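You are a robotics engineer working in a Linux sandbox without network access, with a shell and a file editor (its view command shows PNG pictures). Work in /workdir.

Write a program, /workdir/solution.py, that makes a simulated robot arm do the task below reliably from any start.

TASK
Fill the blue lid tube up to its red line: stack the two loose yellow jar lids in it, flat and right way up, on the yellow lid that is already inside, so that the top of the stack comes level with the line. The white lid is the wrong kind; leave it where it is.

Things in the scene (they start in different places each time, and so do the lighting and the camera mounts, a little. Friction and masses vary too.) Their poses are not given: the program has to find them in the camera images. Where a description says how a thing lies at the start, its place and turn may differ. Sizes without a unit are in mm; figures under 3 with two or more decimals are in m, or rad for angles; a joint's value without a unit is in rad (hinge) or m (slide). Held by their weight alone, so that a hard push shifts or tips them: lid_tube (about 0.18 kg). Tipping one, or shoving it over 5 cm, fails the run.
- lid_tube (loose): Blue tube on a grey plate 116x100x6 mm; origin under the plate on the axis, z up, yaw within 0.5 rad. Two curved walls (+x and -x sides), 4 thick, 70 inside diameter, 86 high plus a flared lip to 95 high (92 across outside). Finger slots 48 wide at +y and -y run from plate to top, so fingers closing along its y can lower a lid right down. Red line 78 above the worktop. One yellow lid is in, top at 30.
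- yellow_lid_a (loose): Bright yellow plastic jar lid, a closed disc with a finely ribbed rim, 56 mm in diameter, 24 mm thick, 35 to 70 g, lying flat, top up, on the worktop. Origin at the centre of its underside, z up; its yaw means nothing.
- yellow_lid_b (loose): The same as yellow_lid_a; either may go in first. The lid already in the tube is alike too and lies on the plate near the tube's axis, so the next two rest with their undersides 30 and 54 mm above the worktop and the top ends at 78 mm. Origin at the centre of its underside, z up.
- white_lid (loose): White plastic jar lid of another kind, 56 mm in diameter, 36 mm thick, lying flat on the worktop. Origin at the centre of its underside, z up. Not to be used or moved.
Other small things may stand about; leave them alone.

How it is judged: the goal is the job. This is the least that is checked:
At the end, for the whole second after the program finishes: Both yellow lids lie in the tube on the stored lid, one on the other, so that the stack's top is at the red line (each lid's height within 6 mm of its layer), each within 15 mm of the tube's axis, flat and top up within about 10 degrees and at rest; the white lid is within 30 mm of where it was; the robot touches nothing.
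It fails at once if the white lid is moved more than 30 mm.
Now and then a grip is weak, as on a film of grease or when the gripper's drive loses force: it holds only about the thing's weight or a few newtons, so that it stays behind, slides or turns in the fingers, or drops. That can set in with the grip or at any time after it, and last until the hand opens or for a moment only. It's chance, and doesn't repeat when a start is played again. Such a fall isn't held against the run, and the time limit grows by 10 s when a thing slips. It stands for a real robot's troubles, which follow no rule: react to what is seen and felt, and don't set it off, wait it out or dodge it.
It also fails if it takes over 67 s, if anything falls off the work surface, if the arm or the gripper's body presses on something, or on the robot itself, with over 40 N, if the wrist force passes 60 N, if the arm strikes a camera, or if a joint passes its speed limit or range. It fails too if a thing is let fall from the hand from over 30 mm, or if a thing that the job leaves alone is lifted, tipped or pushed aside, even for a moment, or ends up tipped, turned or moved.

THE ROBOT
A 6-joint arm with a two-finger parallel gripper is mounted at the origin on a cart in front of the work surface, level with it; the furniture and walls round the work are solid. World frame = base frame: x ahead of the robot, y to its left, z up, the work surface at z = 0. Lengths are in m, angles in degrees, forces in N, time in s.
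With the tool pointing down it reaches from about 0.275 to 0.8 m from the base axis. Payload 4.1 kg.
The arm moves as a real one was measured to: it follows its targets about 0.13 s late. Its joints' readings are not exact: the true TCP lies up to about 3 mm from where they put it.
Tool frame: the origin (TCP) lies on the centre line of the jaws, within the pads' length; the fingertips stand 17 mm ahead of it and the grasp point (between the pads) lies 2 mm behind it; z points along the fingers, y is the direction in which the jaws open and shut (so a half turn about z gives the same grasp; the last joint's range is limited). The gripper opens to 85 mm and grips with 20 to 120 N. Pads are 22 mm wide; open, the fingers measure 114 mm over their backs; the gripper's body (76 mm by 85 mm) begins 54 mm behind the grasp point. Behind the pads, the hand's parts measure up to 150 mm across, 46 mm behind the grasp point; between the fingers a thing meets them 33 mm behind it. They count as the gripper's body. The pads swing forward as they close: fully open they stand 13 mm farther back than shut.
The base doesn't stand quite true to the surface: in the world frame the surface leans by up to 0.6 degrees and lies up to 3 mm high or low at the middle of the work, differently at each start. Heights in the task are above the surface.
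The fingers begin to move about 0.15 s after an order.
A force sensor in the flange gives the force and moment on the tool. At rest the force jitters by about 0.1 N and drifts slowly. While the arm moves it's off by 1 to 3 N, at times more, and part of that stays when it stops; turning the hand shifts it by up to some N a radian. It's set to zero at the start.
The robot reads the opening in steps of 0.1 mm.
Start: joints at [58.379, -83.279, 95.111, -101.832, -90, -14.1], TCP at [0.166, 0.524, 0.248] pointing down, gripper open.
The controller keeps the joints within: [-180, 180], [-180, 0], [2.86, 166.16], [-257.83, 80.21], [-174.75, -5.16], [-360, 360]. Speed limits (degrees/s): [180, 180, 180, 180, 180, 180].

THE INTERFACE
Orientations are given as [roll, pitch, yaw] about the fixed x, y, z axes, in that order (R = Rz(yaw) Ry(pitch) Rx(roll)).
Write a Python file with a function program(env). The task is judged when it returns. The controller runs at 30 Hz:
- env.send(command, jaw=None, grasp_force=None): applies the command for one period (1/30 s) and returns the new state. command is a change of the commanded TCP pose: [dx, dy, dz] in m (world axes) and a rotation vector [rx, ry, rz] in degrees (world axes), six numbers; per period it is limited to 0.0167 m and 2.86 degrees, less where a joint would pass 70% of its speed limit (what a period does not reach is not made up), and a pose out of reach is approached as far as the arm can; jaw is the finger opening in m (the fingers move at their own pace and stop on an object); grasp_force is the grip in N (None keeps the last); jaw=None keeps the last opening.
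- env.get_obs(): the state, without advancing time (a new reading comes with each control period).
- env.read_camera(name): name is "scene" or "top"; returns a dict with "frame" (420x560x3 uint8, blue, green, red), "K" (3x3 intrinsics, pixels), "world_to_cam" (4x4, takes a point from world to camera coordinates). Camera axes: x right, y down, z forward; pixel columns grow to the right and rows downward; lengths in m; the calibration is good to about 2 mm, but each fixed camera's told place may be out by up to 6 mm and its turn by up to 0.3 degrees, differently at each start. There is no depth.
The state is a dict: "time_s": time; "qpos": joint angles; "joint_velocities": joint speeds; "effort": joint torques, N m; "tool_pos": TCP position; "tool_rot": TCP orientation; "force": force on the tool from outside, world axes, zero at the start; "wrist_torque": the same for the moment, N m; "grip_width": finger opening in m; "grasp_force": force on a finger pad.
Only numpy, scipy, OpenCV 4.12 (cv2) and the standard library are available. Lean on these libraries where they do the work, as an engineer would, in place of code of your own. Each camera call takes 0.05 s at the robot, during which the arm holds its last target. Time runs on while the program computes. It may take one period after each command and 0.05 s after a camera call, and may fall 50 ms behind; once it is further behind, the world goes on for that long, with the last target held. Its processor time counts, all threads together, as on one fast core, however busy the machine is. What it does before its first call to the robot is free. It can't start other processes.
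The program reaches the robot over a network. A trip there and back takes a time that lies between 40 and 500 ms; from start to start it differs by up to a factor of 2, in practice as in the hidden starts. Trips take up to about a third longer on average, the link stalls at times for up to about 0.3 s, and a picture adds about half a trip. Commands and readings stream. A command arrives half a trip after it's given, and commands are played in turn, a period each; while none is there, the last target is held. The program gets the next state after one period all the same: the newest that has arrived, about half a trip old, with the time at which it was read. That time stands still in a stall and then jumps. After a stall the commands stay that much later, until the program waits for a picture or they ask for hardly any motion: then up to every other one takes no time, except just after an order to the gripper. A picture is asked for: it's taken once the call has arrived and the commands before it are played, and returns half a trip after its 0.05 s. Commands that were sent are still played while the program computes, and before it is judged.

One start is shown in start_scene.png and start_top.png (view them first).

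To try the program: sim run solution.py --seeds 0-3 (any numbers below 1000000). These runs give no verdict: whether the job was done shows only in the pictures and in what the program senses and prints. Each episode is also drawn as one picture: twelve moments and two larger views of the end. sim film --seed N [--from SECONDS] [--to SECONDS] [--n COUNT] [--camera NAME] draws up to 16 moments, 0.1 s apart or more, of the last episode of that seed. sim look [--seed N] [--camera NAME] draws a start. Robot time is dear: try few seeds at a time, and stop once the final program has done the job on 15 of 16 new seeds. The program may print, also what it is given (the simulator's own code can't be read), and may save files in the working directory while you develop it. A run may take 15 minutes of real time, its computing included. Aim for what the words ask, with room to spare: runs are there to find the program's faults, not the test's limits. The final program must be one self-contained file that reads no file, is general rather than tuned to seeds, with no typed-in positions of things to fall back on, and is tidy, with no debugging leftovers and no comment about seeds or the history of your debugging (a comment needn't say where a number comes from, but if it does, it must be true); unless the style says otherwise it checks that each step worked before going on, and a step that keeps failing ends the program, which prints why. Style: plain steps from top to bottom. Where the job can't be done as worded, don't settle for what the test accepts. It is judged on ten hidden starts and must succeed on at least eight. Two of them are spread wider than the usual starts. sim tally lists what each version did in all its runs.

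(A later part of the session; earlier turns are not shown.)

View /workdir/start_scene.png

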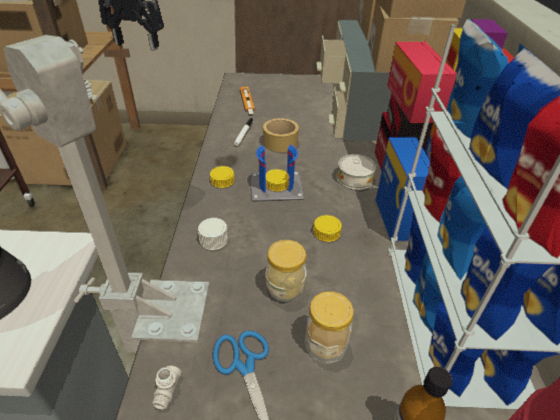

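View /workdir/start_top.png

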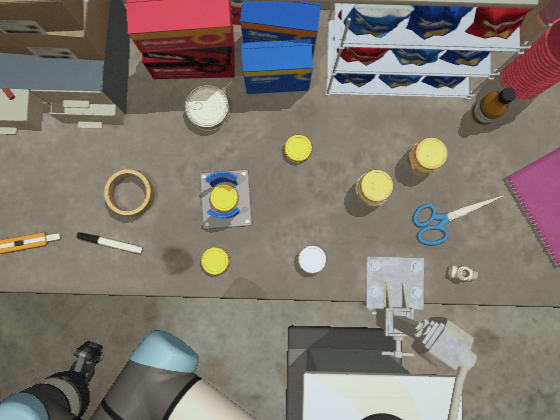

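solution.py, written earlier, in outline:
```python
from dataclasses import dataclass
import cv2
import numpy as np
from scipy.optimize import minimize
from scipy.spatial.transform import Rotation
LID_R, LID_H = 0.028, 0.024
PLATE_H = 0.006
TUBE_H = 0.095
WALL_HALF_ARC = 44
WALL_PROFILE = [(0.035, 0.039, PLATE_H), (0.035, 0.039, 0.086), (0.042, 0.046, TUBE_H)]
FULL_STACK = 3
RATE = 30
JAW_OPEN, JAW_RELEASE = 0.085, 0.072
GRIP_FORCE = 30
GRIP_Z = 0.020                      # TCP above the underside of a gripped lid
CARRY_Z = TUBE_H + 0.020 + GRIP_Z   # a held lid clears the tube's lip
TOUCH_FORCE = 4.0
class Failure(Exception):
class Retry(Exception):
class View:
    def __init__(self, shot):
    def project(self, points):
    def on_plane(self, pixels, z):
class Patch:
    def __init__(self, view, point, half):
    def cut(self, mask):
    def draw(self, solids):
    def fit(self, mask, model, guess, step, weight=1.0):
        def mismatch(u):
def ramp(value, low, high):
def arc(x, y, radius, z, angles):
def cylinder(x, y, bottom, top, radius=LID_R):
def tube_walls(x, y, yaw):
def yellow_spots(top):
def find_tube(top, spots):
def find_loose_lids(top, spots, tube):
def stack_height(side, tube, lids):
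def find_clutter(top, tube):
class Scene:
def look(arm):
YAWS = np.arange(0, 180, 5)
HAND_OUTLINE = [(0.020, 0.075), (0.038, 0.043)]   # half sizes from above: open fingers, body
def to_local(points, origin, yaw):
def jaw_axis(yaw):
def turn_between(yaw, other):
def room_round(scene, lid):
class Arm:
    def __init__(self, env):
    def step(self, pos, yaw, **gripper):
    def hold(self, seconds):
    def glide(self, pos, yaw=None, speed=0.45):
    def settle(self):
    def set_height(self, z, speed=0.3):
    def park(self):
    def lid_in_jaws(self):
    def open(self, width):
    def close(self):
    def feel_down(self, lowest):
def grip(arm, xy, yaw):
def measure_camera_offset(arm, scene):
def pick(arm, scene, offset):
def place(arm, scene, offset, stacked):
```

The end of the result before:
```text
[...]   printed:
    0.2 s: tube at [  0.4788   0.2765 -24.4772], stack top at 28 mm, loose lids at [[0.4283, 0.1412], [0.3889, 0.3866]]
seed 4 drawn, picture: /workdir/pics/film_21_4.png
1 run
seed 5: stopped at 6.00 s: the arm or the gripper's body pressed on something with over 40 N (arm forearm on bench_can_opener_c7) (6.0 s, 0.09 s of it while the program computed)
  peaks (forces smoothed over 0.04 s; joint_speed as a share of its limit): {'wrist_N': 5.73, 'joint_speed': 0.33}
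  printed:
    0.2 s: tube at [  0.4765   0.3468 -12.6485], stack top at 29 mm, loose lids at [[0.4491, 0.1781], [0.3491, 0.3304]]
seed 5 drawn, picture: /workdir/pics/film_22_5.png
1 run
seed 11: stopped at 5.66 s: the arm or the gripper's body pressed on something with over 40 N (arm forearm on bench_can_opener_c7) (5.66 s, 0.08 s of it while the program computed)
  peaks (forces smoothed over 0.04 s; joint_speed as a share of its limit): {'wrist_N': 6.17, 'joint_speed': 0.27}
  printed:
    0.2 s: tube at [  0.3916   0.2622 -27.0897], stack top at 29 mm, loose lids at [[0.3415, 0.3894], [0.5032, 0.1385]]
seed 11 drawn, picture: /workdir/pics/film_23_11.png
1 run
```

```bash
cd /workdir; python3 - <<'E'
import pickle,numpy as np,cv2
np.set_printoptions(precision=3,suppress=True,linewidth=200)
for s in (1,2,3,4,5,11):
    try:
        L=pickle.load(open(f'data/r{s}.pk','rb'));o=L['st'][-1][2];print(s,o['time_s'],o['qpos'],o['tool_pos'],o['tool_rot'])
    except Exception as e: print(s,e)
t=[]
for s in (1,3,5):
    d=np.load(f'data/s{s}.npz')
    t.append(np.vstack([cv2.resize(d['top_frame'][240:420,330:510],None,fx=3.333,fy=3.333,interpolation=cv2.INTER_CUBIC)[:600,:600],cv2.resize(d['scene_frame'][0:360,0:240],None,fx=2.5,fy=2.5,interpolation=cv2.INTER_CUBIC)]))
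cv2.imwrite('pics/m.png',np.hstack(t))
E
```

View /workdir/pics/film_20_3.png

View /workdir/pics/m.png

```text
1 7.3083 [   5.228  -79.081  108.345 -119.315  -90.001   55.071] [0.508 0.181 0.132] [-179.959   -0.03   -49.843]
2 6.7 [  -0.635  -68.628   99.546 -120.993  -90.     -30.645] [0.593 0.127 0.101] [179.962  -0.064  30.009]
3 2.8583 [   5.842  -74.315  110.232 -125.969  -90.     -79.158] [0.516 0.188 0.086] [179.949  -0.01   85.   ]
4 5.8417 [  11.378  -88.393  118.459 -120.067  -90.001   -7.687] [0.416 0.22  0.135] [179.999  -0.001  19.064]
5 5.95 [   7.944  -87.208  117.225 -120.017  -90.002   52.182] [0.437 0.196 0.135] [179.999  -0.001 -44.238]
11 5.625 [   6.995  -83.521  113.169 -119.644  -90.002   27.657] [0.469 0.192 0.135] [179.996   0.002 -20.662]
```

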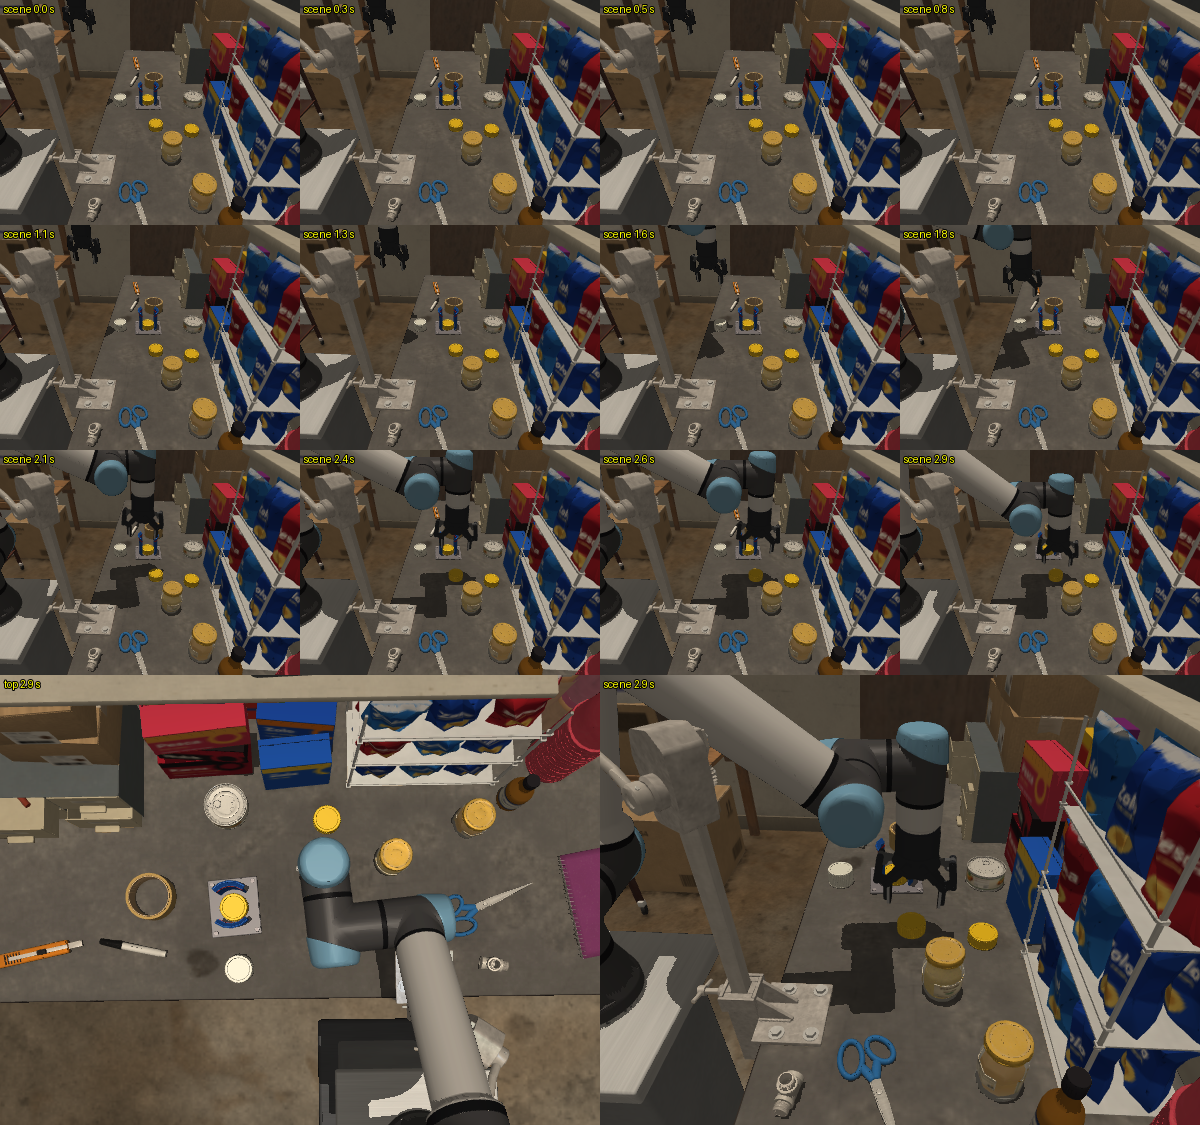

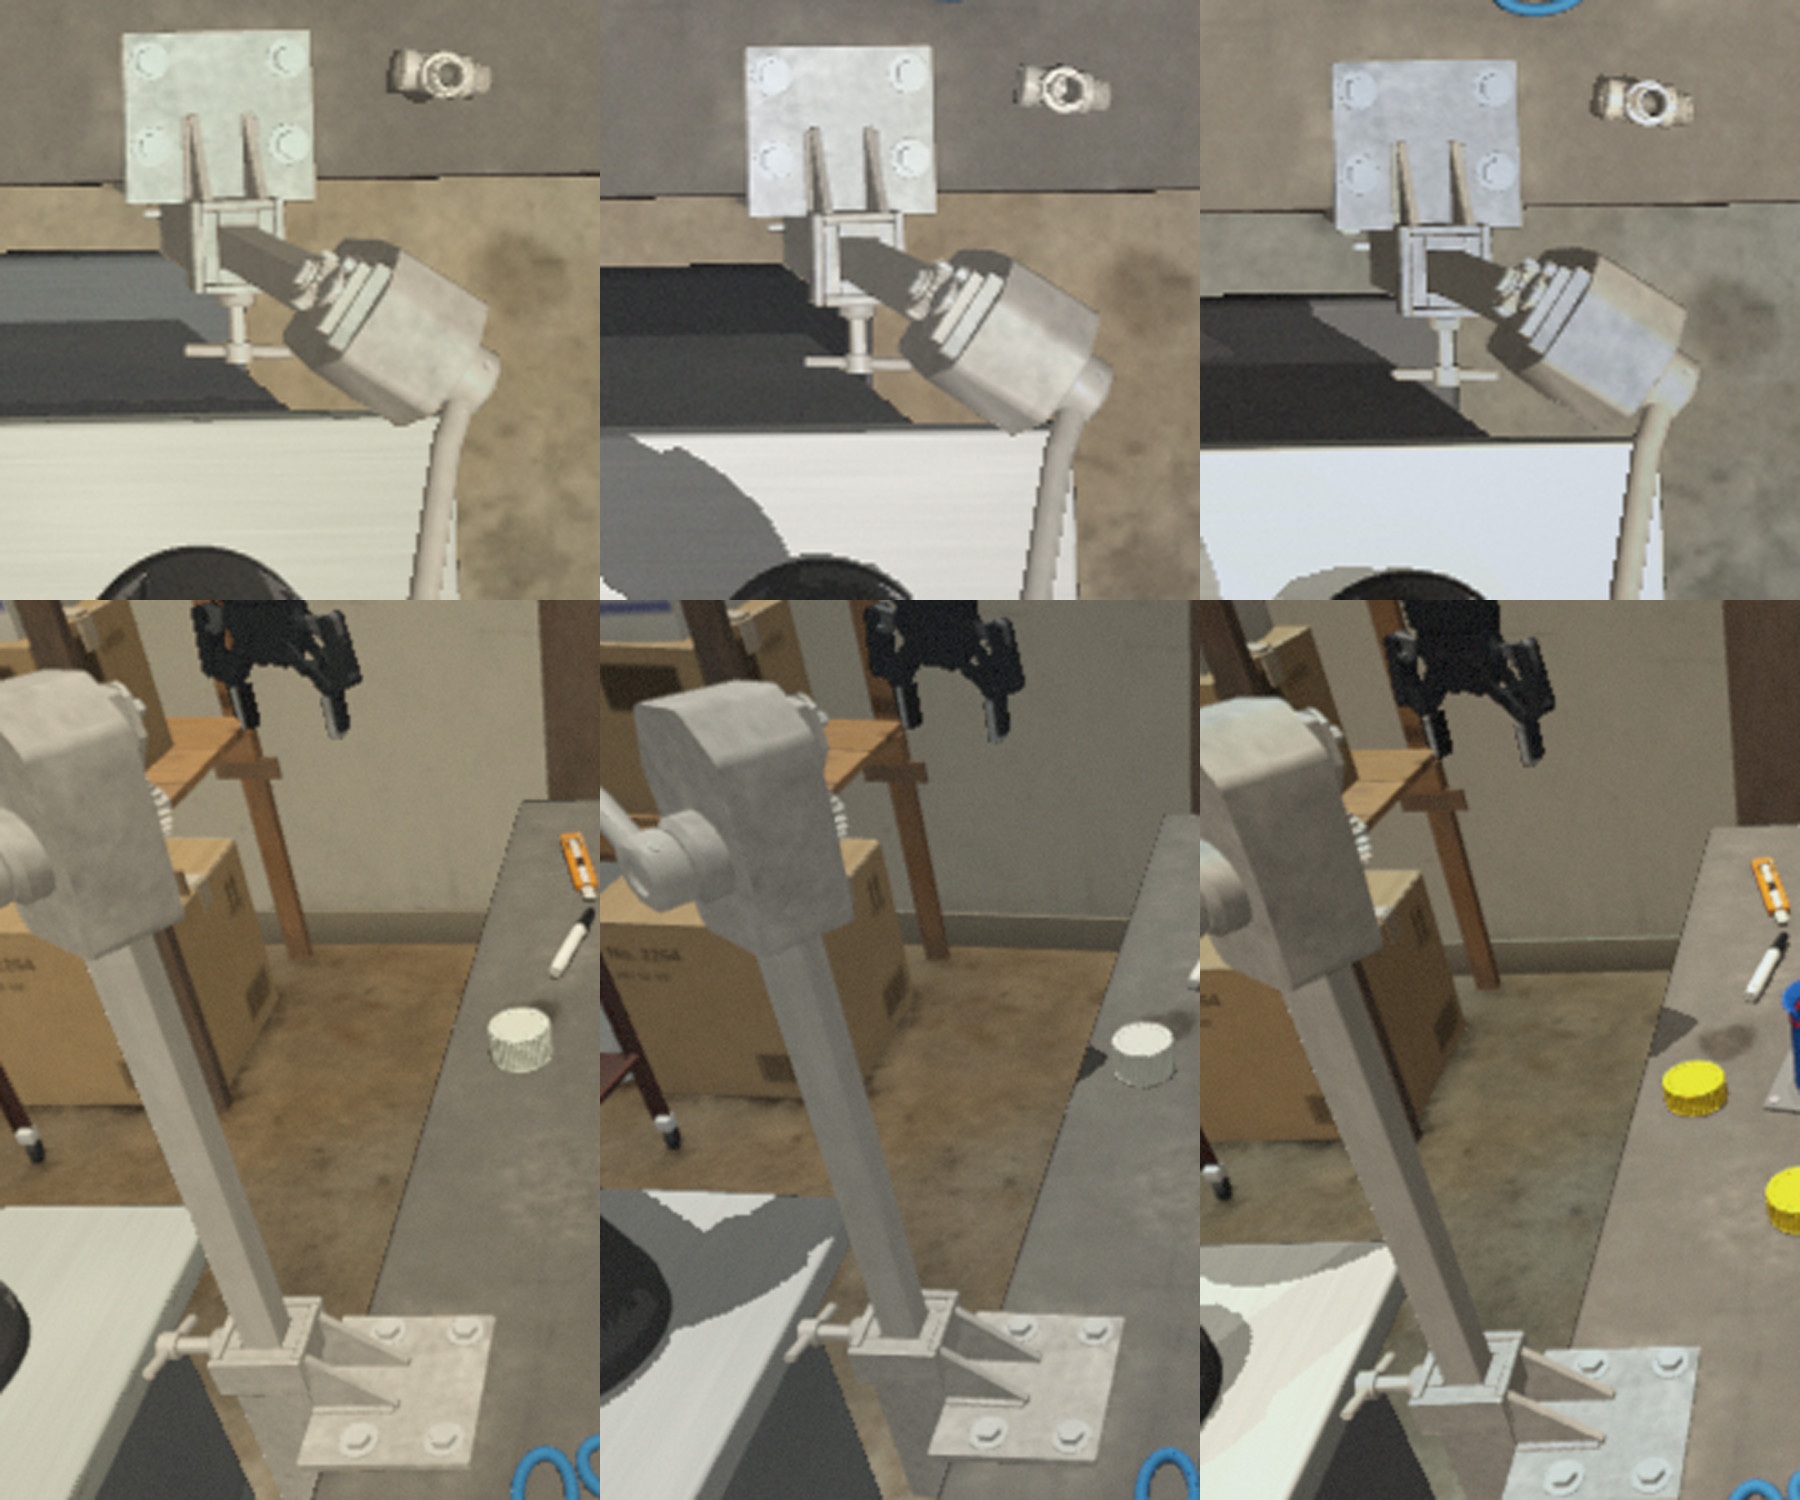

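```bash
cd /workdir; cat > t4.py <<'E'
from solution import *
import pickle
np.set_printoptions(precision=4,suppress=True,linewidth=200)
def views(s):
    d=np.load(f'data/s{s}.npz');return [View({k:d[n+'_'+k] for k in ('frame','K','world_to_cam')}) for n in ('top','scene')]
def tri(vs,uvs):
    P=[v.K@v.T[:3] for v in vs];X=cv2.triangulatePoints(P[0],P[1],np.array(uvs[0],float),np.array(uvs[1],float))[:,0];X=X[:3]/X[3]
    return X,[np.linalg.norm(v.project(X)-u).round(1) for v,u in zip(vs,uvs)]
if __name__=='__main__':
  vs=views(3)
  T=lambda x,y:(330+(x-600)/3.333,240+y/3.333); S=lambda x,y:((x-600)/2.5,(y-600)/2.5)
  for nm,a,b in [('hub',T(1100,390),S(645,870)),('topright',T(1085,335),S(705,735)),('topleft',T(1030,420),S(637,703)),('knife',T(965,290),S(810,700)),('gear',T(925,290),S(840,810)),('bolt',T(908,73),S(1042,1440))]:
    print(nm,*tri(vs,(a,b)))
  # does it move: rectify top view on z=0 and z=.44, and correlate with one start
  def rect(v,z,x0,y0):
    g=np.mgrid[0:200,0:200].transpose(1,2,0)*.001+(x0,y0);uv=v.project(np.insert(g,2,z,axis=-1)).astype(np.float32)
    return cv2.remap(cv2.cvtColor(v.bgr,cv2.COLOR_BGR2GRAY),uv[...,0],uv[...,1],cv2.INTER_CUBIC)
  r0=rect(vs[0],0,.23,-.12);r1=rect(vs[0],.44,.15,-.12);tl=[]
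  for s in range(14):
    v=views(s)[0];a=rect(v,0,.23,-.12);b=rect(v,.44,.15,-.12);tl.append(np.vstack([a,b]))
    print(s,[np.array(cv2.minMaxLoc(cv2.matchTemplate(p,q[30:-30,30:-30],cv2.TM_CCOEFF_NORMED))[3])-30 for p,q in((a,r0),(b,r1))])
  cv2.imwrite('pics/m.png',np.vstack([np.hstack(tl[:7]),np.hstack(tl[7:])]))
  def fk(q):
    M=np.diag([-1.,-1,1,1]);out=[]
    for t,d,a,al in zip(np.radians(q),(.1625,0,0,.1333,.0997,.0996),(0,-.425,-.3922,0,0,0),(np.pi/2,0,0,np.pi/2,-np.pi/2,0)):
        c,s,ca,sa=np.cos(t),np.sin(t),np.cos(al),np.sin(al)
        M=M@np.array([[c,-s*ca,s*sa,a*c],[s,c*ca,-c*sa,a*s],[0,sa,ca,d],[0,0,0,1]]);out.append(M)
    return out
  for s in (0,1,2,3,4,5,11):
    o=pickle.load(open(f'data/r{s}.pk','rb'))['st'][-1][2];F=fk(o['qpos']);print(s,(np.linalg.inv(F[-1])@[*o['tool_pos'],1])[:3],'elbow',F[1][:3,3],'w1',F[2][:3,3])
E
python3 t4.py
```

View /workdir/pics/m.png

```text
hub [ 0.2331 -0.0714  0.3793] [np.float64(1.3), np.float64(4.1)]
topright [ 0.2633 -0.0521  0.4275] [np.float64(1.2), np.float64(3.9)]
topleft [ 0.2277 -0.0274  0.4308] [np.float64(0.3), np.float64(1.0)]
knife [ 0.2829 -0.0023  0.4268] [np.float64(1.4), np.float64(4.3)]
gear [0.2787 0.0042 0.376 ] [np.float64(2.1), np.float64(6.4)]
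bolt [ 0.3644 -0.0695  0.01  ] [np.float64(2.1), np.float64(6.9)]
0 [array([5, 2]), array([3, 6])]
1 [array([13, -4]), array([11,  4])]
2 [array([7, 4]), array([3, 2])]
3 [array([0, 0]), array([0, 0])]
4 [array([ 8, -7]), array([8, 3])]
5 [array([ 7, -1]), array([ 5, -4])]
6 [array([2, 1]), array([-3,  2])]
7 [array([5, 2]), array([1, 3])]
8 [array([ 3, -1]), array([ 6, -3])]
9 [array([8, 7]), array([8, 3])]
10 [array([ 8, -1]), array([5, 3])]
11 [array([ 5, -7]), array([ 6, -1])]
12 [array([10,  0]), array([11, -5])]
13 [array([7, 3]), array([4, 9])]
0 [-0.0002  0.0007  0.1563] elbow [0.0261 0.0422 0.5846] w1 [0.2278 0.3688 0.5039]
1 [-0.0005  0.0005  0.1562] elbow [0.0802 0.0073 0.5798] w1 [0.4209 0.0385 0.3881]
2 [-0.0005 -0.0005  0.1562] elbow [ 0.1549 -0.0017  0.5583] w1 [ 0.4913 -0.0054  0.3568]
3 [ 0.     -0.0007  0.1562] elbow [0.1143 0.0117 0.5717] w1 [0.4303 0.044  0.3416]
4 [-0.0007 -0.0002  0.1562] elbow [0.0117 0.0024 0.5873] w1 [0.3444 0.0693 0.3908]
5 [-0.0005  0.0005  0.1562] elbow [0.0205 0.0029 0.587 ] w1 [0.3568 0.0498 0.3908]
11 [-0.0007  0.0002  0.1562] elbow [0.0476 0.0058 0.5848] w1 [0.3859 0.0474 0.3908]
```

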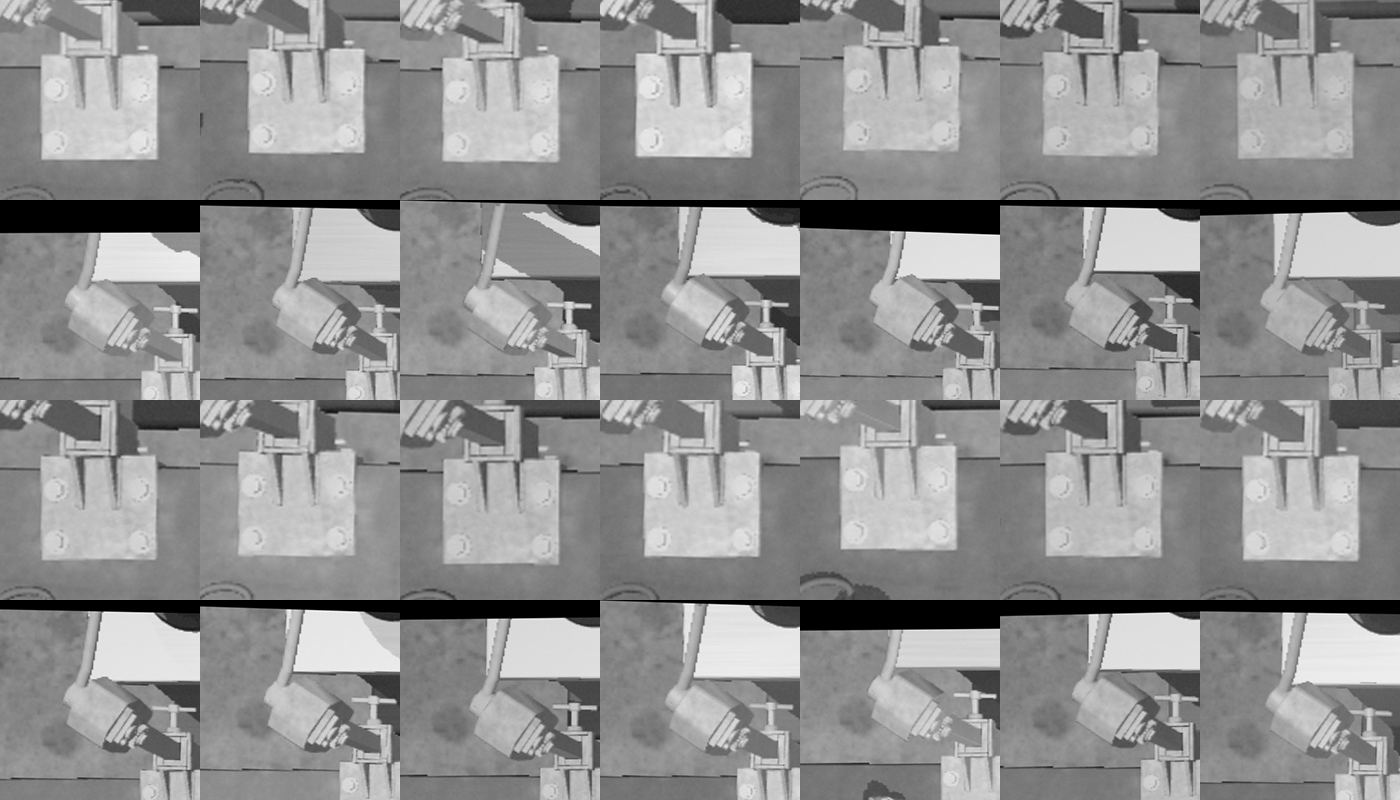

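```bash
cd /workdir; cat > t5.py <<'E'
import pickle,numpy as np
from scipy.optimize import least_squares
np.set_printoptions(precision=4,suppress=True,linewidth=200)
def fk(q):
    M=np.diag([-1.,-1,1,1]);out=[]
    for t,d,a,al in zip(np.radians(q),(.1625,0,0,.1333,.0997,.0996),(0,-.425,-.3922,0,0,0),(np.pi/2,0,0,np.pi/2,-np.pi/2,0)):
        c,s,ca,sa=np.cos(t),np.sin(t),np.cos(al),np.sin(al)
        M=M@np.array([[c,-s*ca,s*sa,a*c],[s,c*ca,-c*sa,a*s],[0,sa,ca,d],[0,0,0,1]]);out.append(M)
    return out
def seg(q,P):
    F=fk(q);a,b=F[1][:3,3],F[2][:3,3];t=np.clip((P-a)@(b-a)/((b-a)@(b-a)),0,1);return a+t*(b-a)-P
if __name__=='__main__':
  Q=[]
  for s in (1,2,3,4,5,11):
    st=pickle.load(open(f'data/r{s}.pk','rb'))['st'];o=st[-1][2]
    print(s,[x[2]['effort'][:3].round(0).tolist() for x in st[-4:]],o['joint_velocities'][:3])
    Q.append(o['qpos']+.035*o['joint_velocities'])
  r=least_squares(lambda P:[np.linalg.norm(seg(q,P))-.04 for q in Q],[.28,0,.42],loss='soft_l1',f_scale=.003);print(r.x,r.fun)
  for P in (r.x,np.array([.275,0,.42])):
    for q in Q: print(seg(q,P),np.linalg.norm(seg(q,P)))
    print('ok run',min(np.linalg.norm(seg(x[2]['qpos'],P)) for x in pickle.load(open('data/r0.pk','rb'))['st']))
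E
python3 t5.py
cat > t6.py <<'E'
from t4 import *
vs=views(3)
# heights of jar, box, can from hand-picked matching points
cv2.imwrite('pics/m.png',np.hstack([cv2.resize(vs[0].bgr[0:260,160:460],None,fx=3,fy=3,interpolation=cv2.INTER_CUBIC),cv2.resize(vs[1].bgr[60:320,220:520],None,fx=3,fy=3,interpolation=cv2.INTER_CUBIC)]))
E
python3 t6.py
```

View /workdir/pics/m.png

```text
1 [[0.0, -27.0, -21.0], [0.0, -26.0, -20.0], [-0.0, -24.0, -18.0], [-0.0, -23.0, -16.0]] [-0.1242  4.2597  5.8698]
2 [[-0.0, -29.0, -16.0], [-0.0, -30.0, -17.0], [-0.0, -31.0, -18.0], [-0.0, -32.0, -18.0]] [-0.0241 17.3143 16.3052]
3 [[-0.0, -25.0, -17.0], [-0.0, -26.0, -17.0], [-0.0, -28.0, -18.0], [-0.0, -29.0, -19.0]] [-0.1281 22.7513 17.3876]
4 [[-0.0, -22.0, -21.0], [-0.0, -22.0, -21.0], [0.0, -21.0, -21.0], [0.0, -21.0, -21.0]] [-25.4572  -9.0234   9.2091]
5 [[1.0, -23.0, -20.0], [1.0, -23.0, -20.0], [1.0, -23.0, -20.0], [1.0, -23.0, -20.0]] [-11.2851   2.1517  -2.0719]
11 [[1.0, -25.0, -21.0], [1.0, -25.0, -21.0], [1.0, -26.0, -21.0], [2.0, -26.0, -21.0]] [-22.2874   4.8871  -5.7406]
[ 0.1686 -0.0167  0.5054] [-0.0009  0.001   0.0013  0.0075 -0.0013 -0.0034]
[0.0082 0.0328 0.0196] 0.03913339667282525
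[0.0205 0.0146 0.0324] 0.040971037529989957
[0.0109 0.035  0.0189] 0.041305836914178155
[-0.0114  0.0458 -0.005 ] 0.047455207184361144
[-0.0057  0.0383 -0.0011] 0.03871366659332027
[0.0018 0.0352 0.0098] 0.03661194526218274
ok run 0.055518052182267595
[0.0192 0.0269 0.038 ] 0.05037776692750027
[ 0.0287 -0.0034  0.0459] 0.05422670837583813
[0.0132 0.0295 0.0211] 0.03856703250309075
[-0.0021  0.0505  0.0123] 0.052016388532312954
[0.0046 0.0371 0.0163] 0.04073376962020723
[0.0127 0.0313 0.0281] 0.04396041774000994
ok run 0.06570376155281973
```

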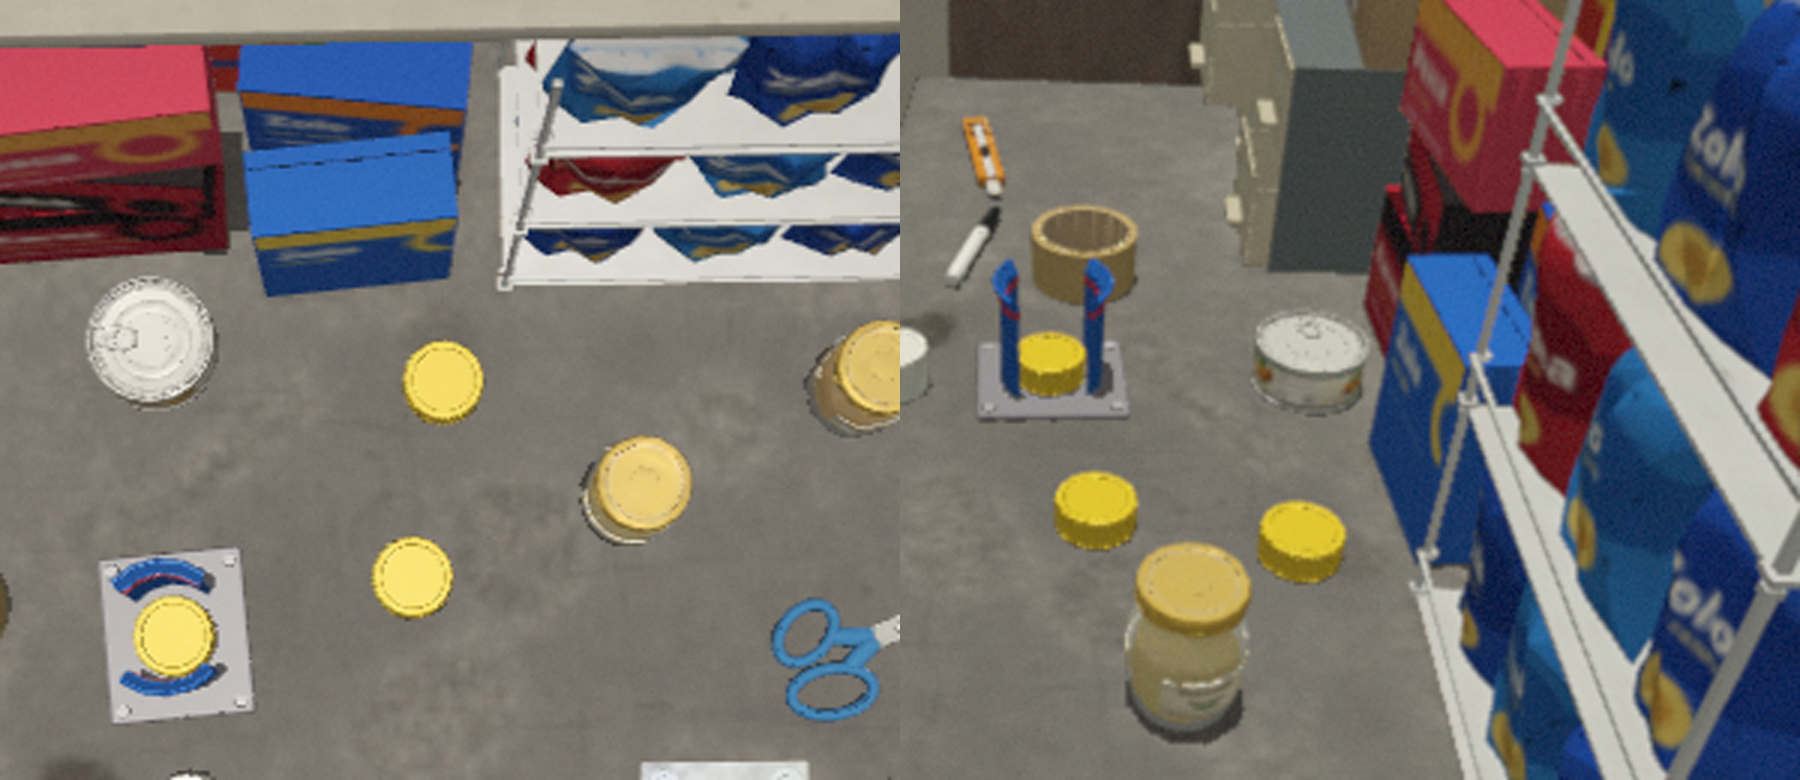

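```bash
cd /workdir; sim look --seed 2 --camera foo; cat > t6.py <<'E'
from t4 import *
t=[]
for s in range(14):
    vs=views(s);print(s,vs[0].project([.169,-.017,.505]).round(),vs[1].project([.169,-.017,.505]).round())
E
python3 t6.py
```

```text
0 [479. 443.] [-74. -38.]
1 [473. 424.] [-131.  -42.]
2 [469. 419.] [-73. -54.]
3 [468. 422.] [-72. -48.]
4 [476. 442.] [-106.  -33.]
5 [467. 422.] [-132.  -34.]
6 [449. 427.] [-113.  -10.]
7 [463. 426.] [-101.  -40.]
8 [471. 423.] [-113.  -32.]
9 [474. 431.] [-97. -46.]
10 [458. 420.] [-114.  -60.]
11 [475. 439.] [-82. -37.]
12 [458. 427.] [-72. -43.]
13 [474. 428.] [-89. -63.]
refused: cameras: scene, top
```

```bash
cd /workdir; cat > t6.py <<'E'
from t4 import *
t=[]
for s in (2,3,12,0):
    vs=views(s);col=[]
    for v,(x0,y0) in zip(vs,((380,300),(0,30))):
        im=cv2.resize(v.bgr[y0:y0+120,x0:x0+120],None,fx=4,fy=4,interpolation=cv2.INTER_CUBIC)
        for P in np.linspace([.228,-.068,.385],[.169,-.017,.505],10):
            cv2.circle(im,tuple(((v.project(P)-(x0,y0)+.5)*4).astype(int).tolist()),2,(0,0,255),-1)
        col.append(im)
    t.append(np.vstack(col))
cv2.imwrite('pics/m.png',np.hstack(t))
E
python3 t6.py
```

View /workdir/pics/m.png

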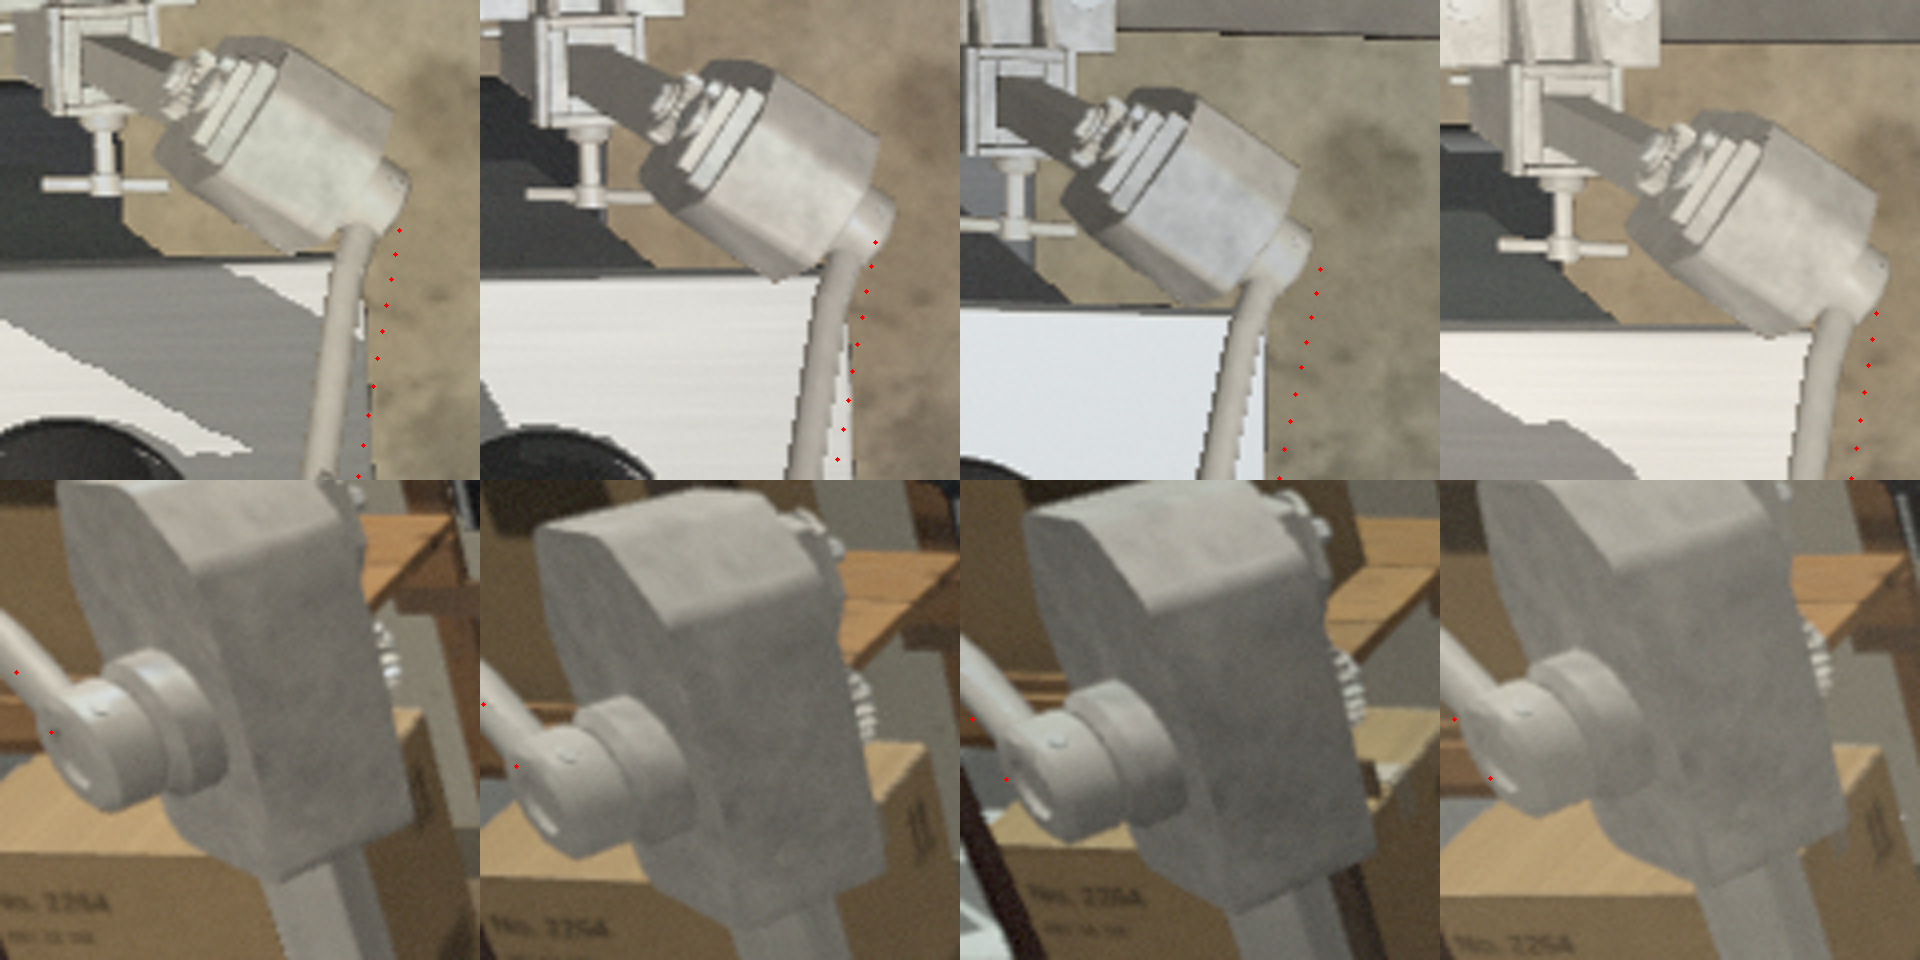

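```bash
cd /workdir; cat > t7.py <<'E'
from t5 import *
def axis(q):
    F=fk(q);n=np.array([-np.sin(np.radians(q[0])),np.cos(np.radians(q[0])),0]);return F[1][:3,3],F[2][:3,3],n
def dseg(a,b,P):
    t=np.clip((P-a)@(b-a)/((b-a)@(b-a)),0,1);return np.linalg.norm(a+t*(b-a)-P)
Q=[]
for s,T in zip((1,2,3,4,5,11),(7.37,6.74,2.91,5.92,6.0,5.66)):
    o=pickle.load(open(f'data/r{s}.pk','rb'))['st'][-1][2];Q.append(o['qpos']+(T-o['time_s']-.015)*o['joint_velocities'])
ok=[x[2]['qpos'] for x in pickle.load(open('data/r0.pk','rb'))['st']]
for R in (.038,.043,.05,.055):
    f=lambda P:[dseg(*axis(q)[:2],P)-R for q in Q]
    r=least_squares(f,[.17,-.01,.5]);print(R,r.x,r.fun,min(dseg(*axis(q)[:2],r.x) for q in ok))
def arm(p,zt):
    W=p-.256*zt;q=np.arctan2(W[1],W[0])-np.arcsin(.1333/np.hypot(*W[:2]));n=np.array([-np.sin(q),np.cos(q),0]);u=np.array([n[1],-n[0],0])
    a=np.cross(n,zt);w=W-.1333*n+.0997*a/np.linalg.norm(a);d=w-[0,0,.1625];L=np.linalg.norm(d)
    e=np.arcsin(d[2]/L)+np.arccos((.425**2+L*L-.3922**2)/(2*.425*L));return np.array([0,0,.1625])+.425*(np.cos(e)*u+[0,0,np.sin(e)]),w
P=[np.array(p) for p in([.165,-.017,.503],[.275,0,.42])]
print('     ',np.arange(.32,.70,.04))
for y in np.arange(.06,.34,.02):
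    row=[]
    for x in np.arange(.32,.70,.04):
        for l in range(0,70,5):
            zt=np.array([0,-np.sin(np.radians(l)),-np.cos(np.radians(l))])
            if min(dseg(*arm(np.array([x,y,z]),zt),p) for z in(.02,.08,.135) for p in P)>.064:break
        row.append(l)
    print('%.2f'%y,row)
E
python3 t7.py
```

```text
0.038 [ 0.1675 -0.014   0.5061] [-0.0013  0.0021  0.0011  0.0049 -0.0021 -0.0032] 0.052685768423136575
0.043 [ 0.1756 -0.0176  0.4972] [-0.0005  0.0013  0.001   0.0042 -0.0025 -0.0027] 0.05886413588477121
0.05 [ 0.1836 -0.0226  0.4867] [ 0.0003  0.0005  0.0009  0.0035 -0.0028 -0.0021] 0.06693037852879441
0.055 [ 0.1875 -0.0263  0.4803] [ 0.0008  0.0001  0.0009  0.003  -0.003  -0.0017] 0.07237458542585945
      [0.32 0.36 0.4  0.44 0.48 0.52 0.56 0.6  0.64 0.68]
0.06 [0, 0, 55, 55, 50, 50, 50, 45, 40, 45]
0.08 [0, 45, 45, 50, 45, 45, 40, 40, 35, 35]
0.10 [0, 40, 40, 40, 40, 40, 35, 35, 30, 30]
0.12 [0, 30, 35, 35, 35, 35, 30, 25, 25, 25]
0.14 [15, 25, 30, 30, 30, 25, 25, 20, 20, 20]
0.16 [10, 20, 25, 25, 25, 20, 20, 20, 15, 15]
0.18 [5, 15, 20, 20, 20, 20, 15, 15, 10, 10]
0.20 [5, 10, 15, 15, 15, 15, 10, 10, 5, 5]
0.22 [0, 5, 10, 10, 10, 10, 5, 5, 0, 0]
0.24 [0, 5, 5, 10, 5, 5, 0, 0, 0, 0]
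0.26 [0, 0, 5, 5, 0, 0, 0, 0, 0, 0]
0.28 [0, 0, 0, 0, 0, 0, 0, 0, 0, 0]
0.30 [0, 0, 0, 0, 0, 0, 0, 0, 0, 0]
0.32 [0, 0, 0, 0, 0, 0, 0, 0, 0, 0]
0.34 [0, 0, 0, 0, 0, 0, 0, 0, 0, 0]
```

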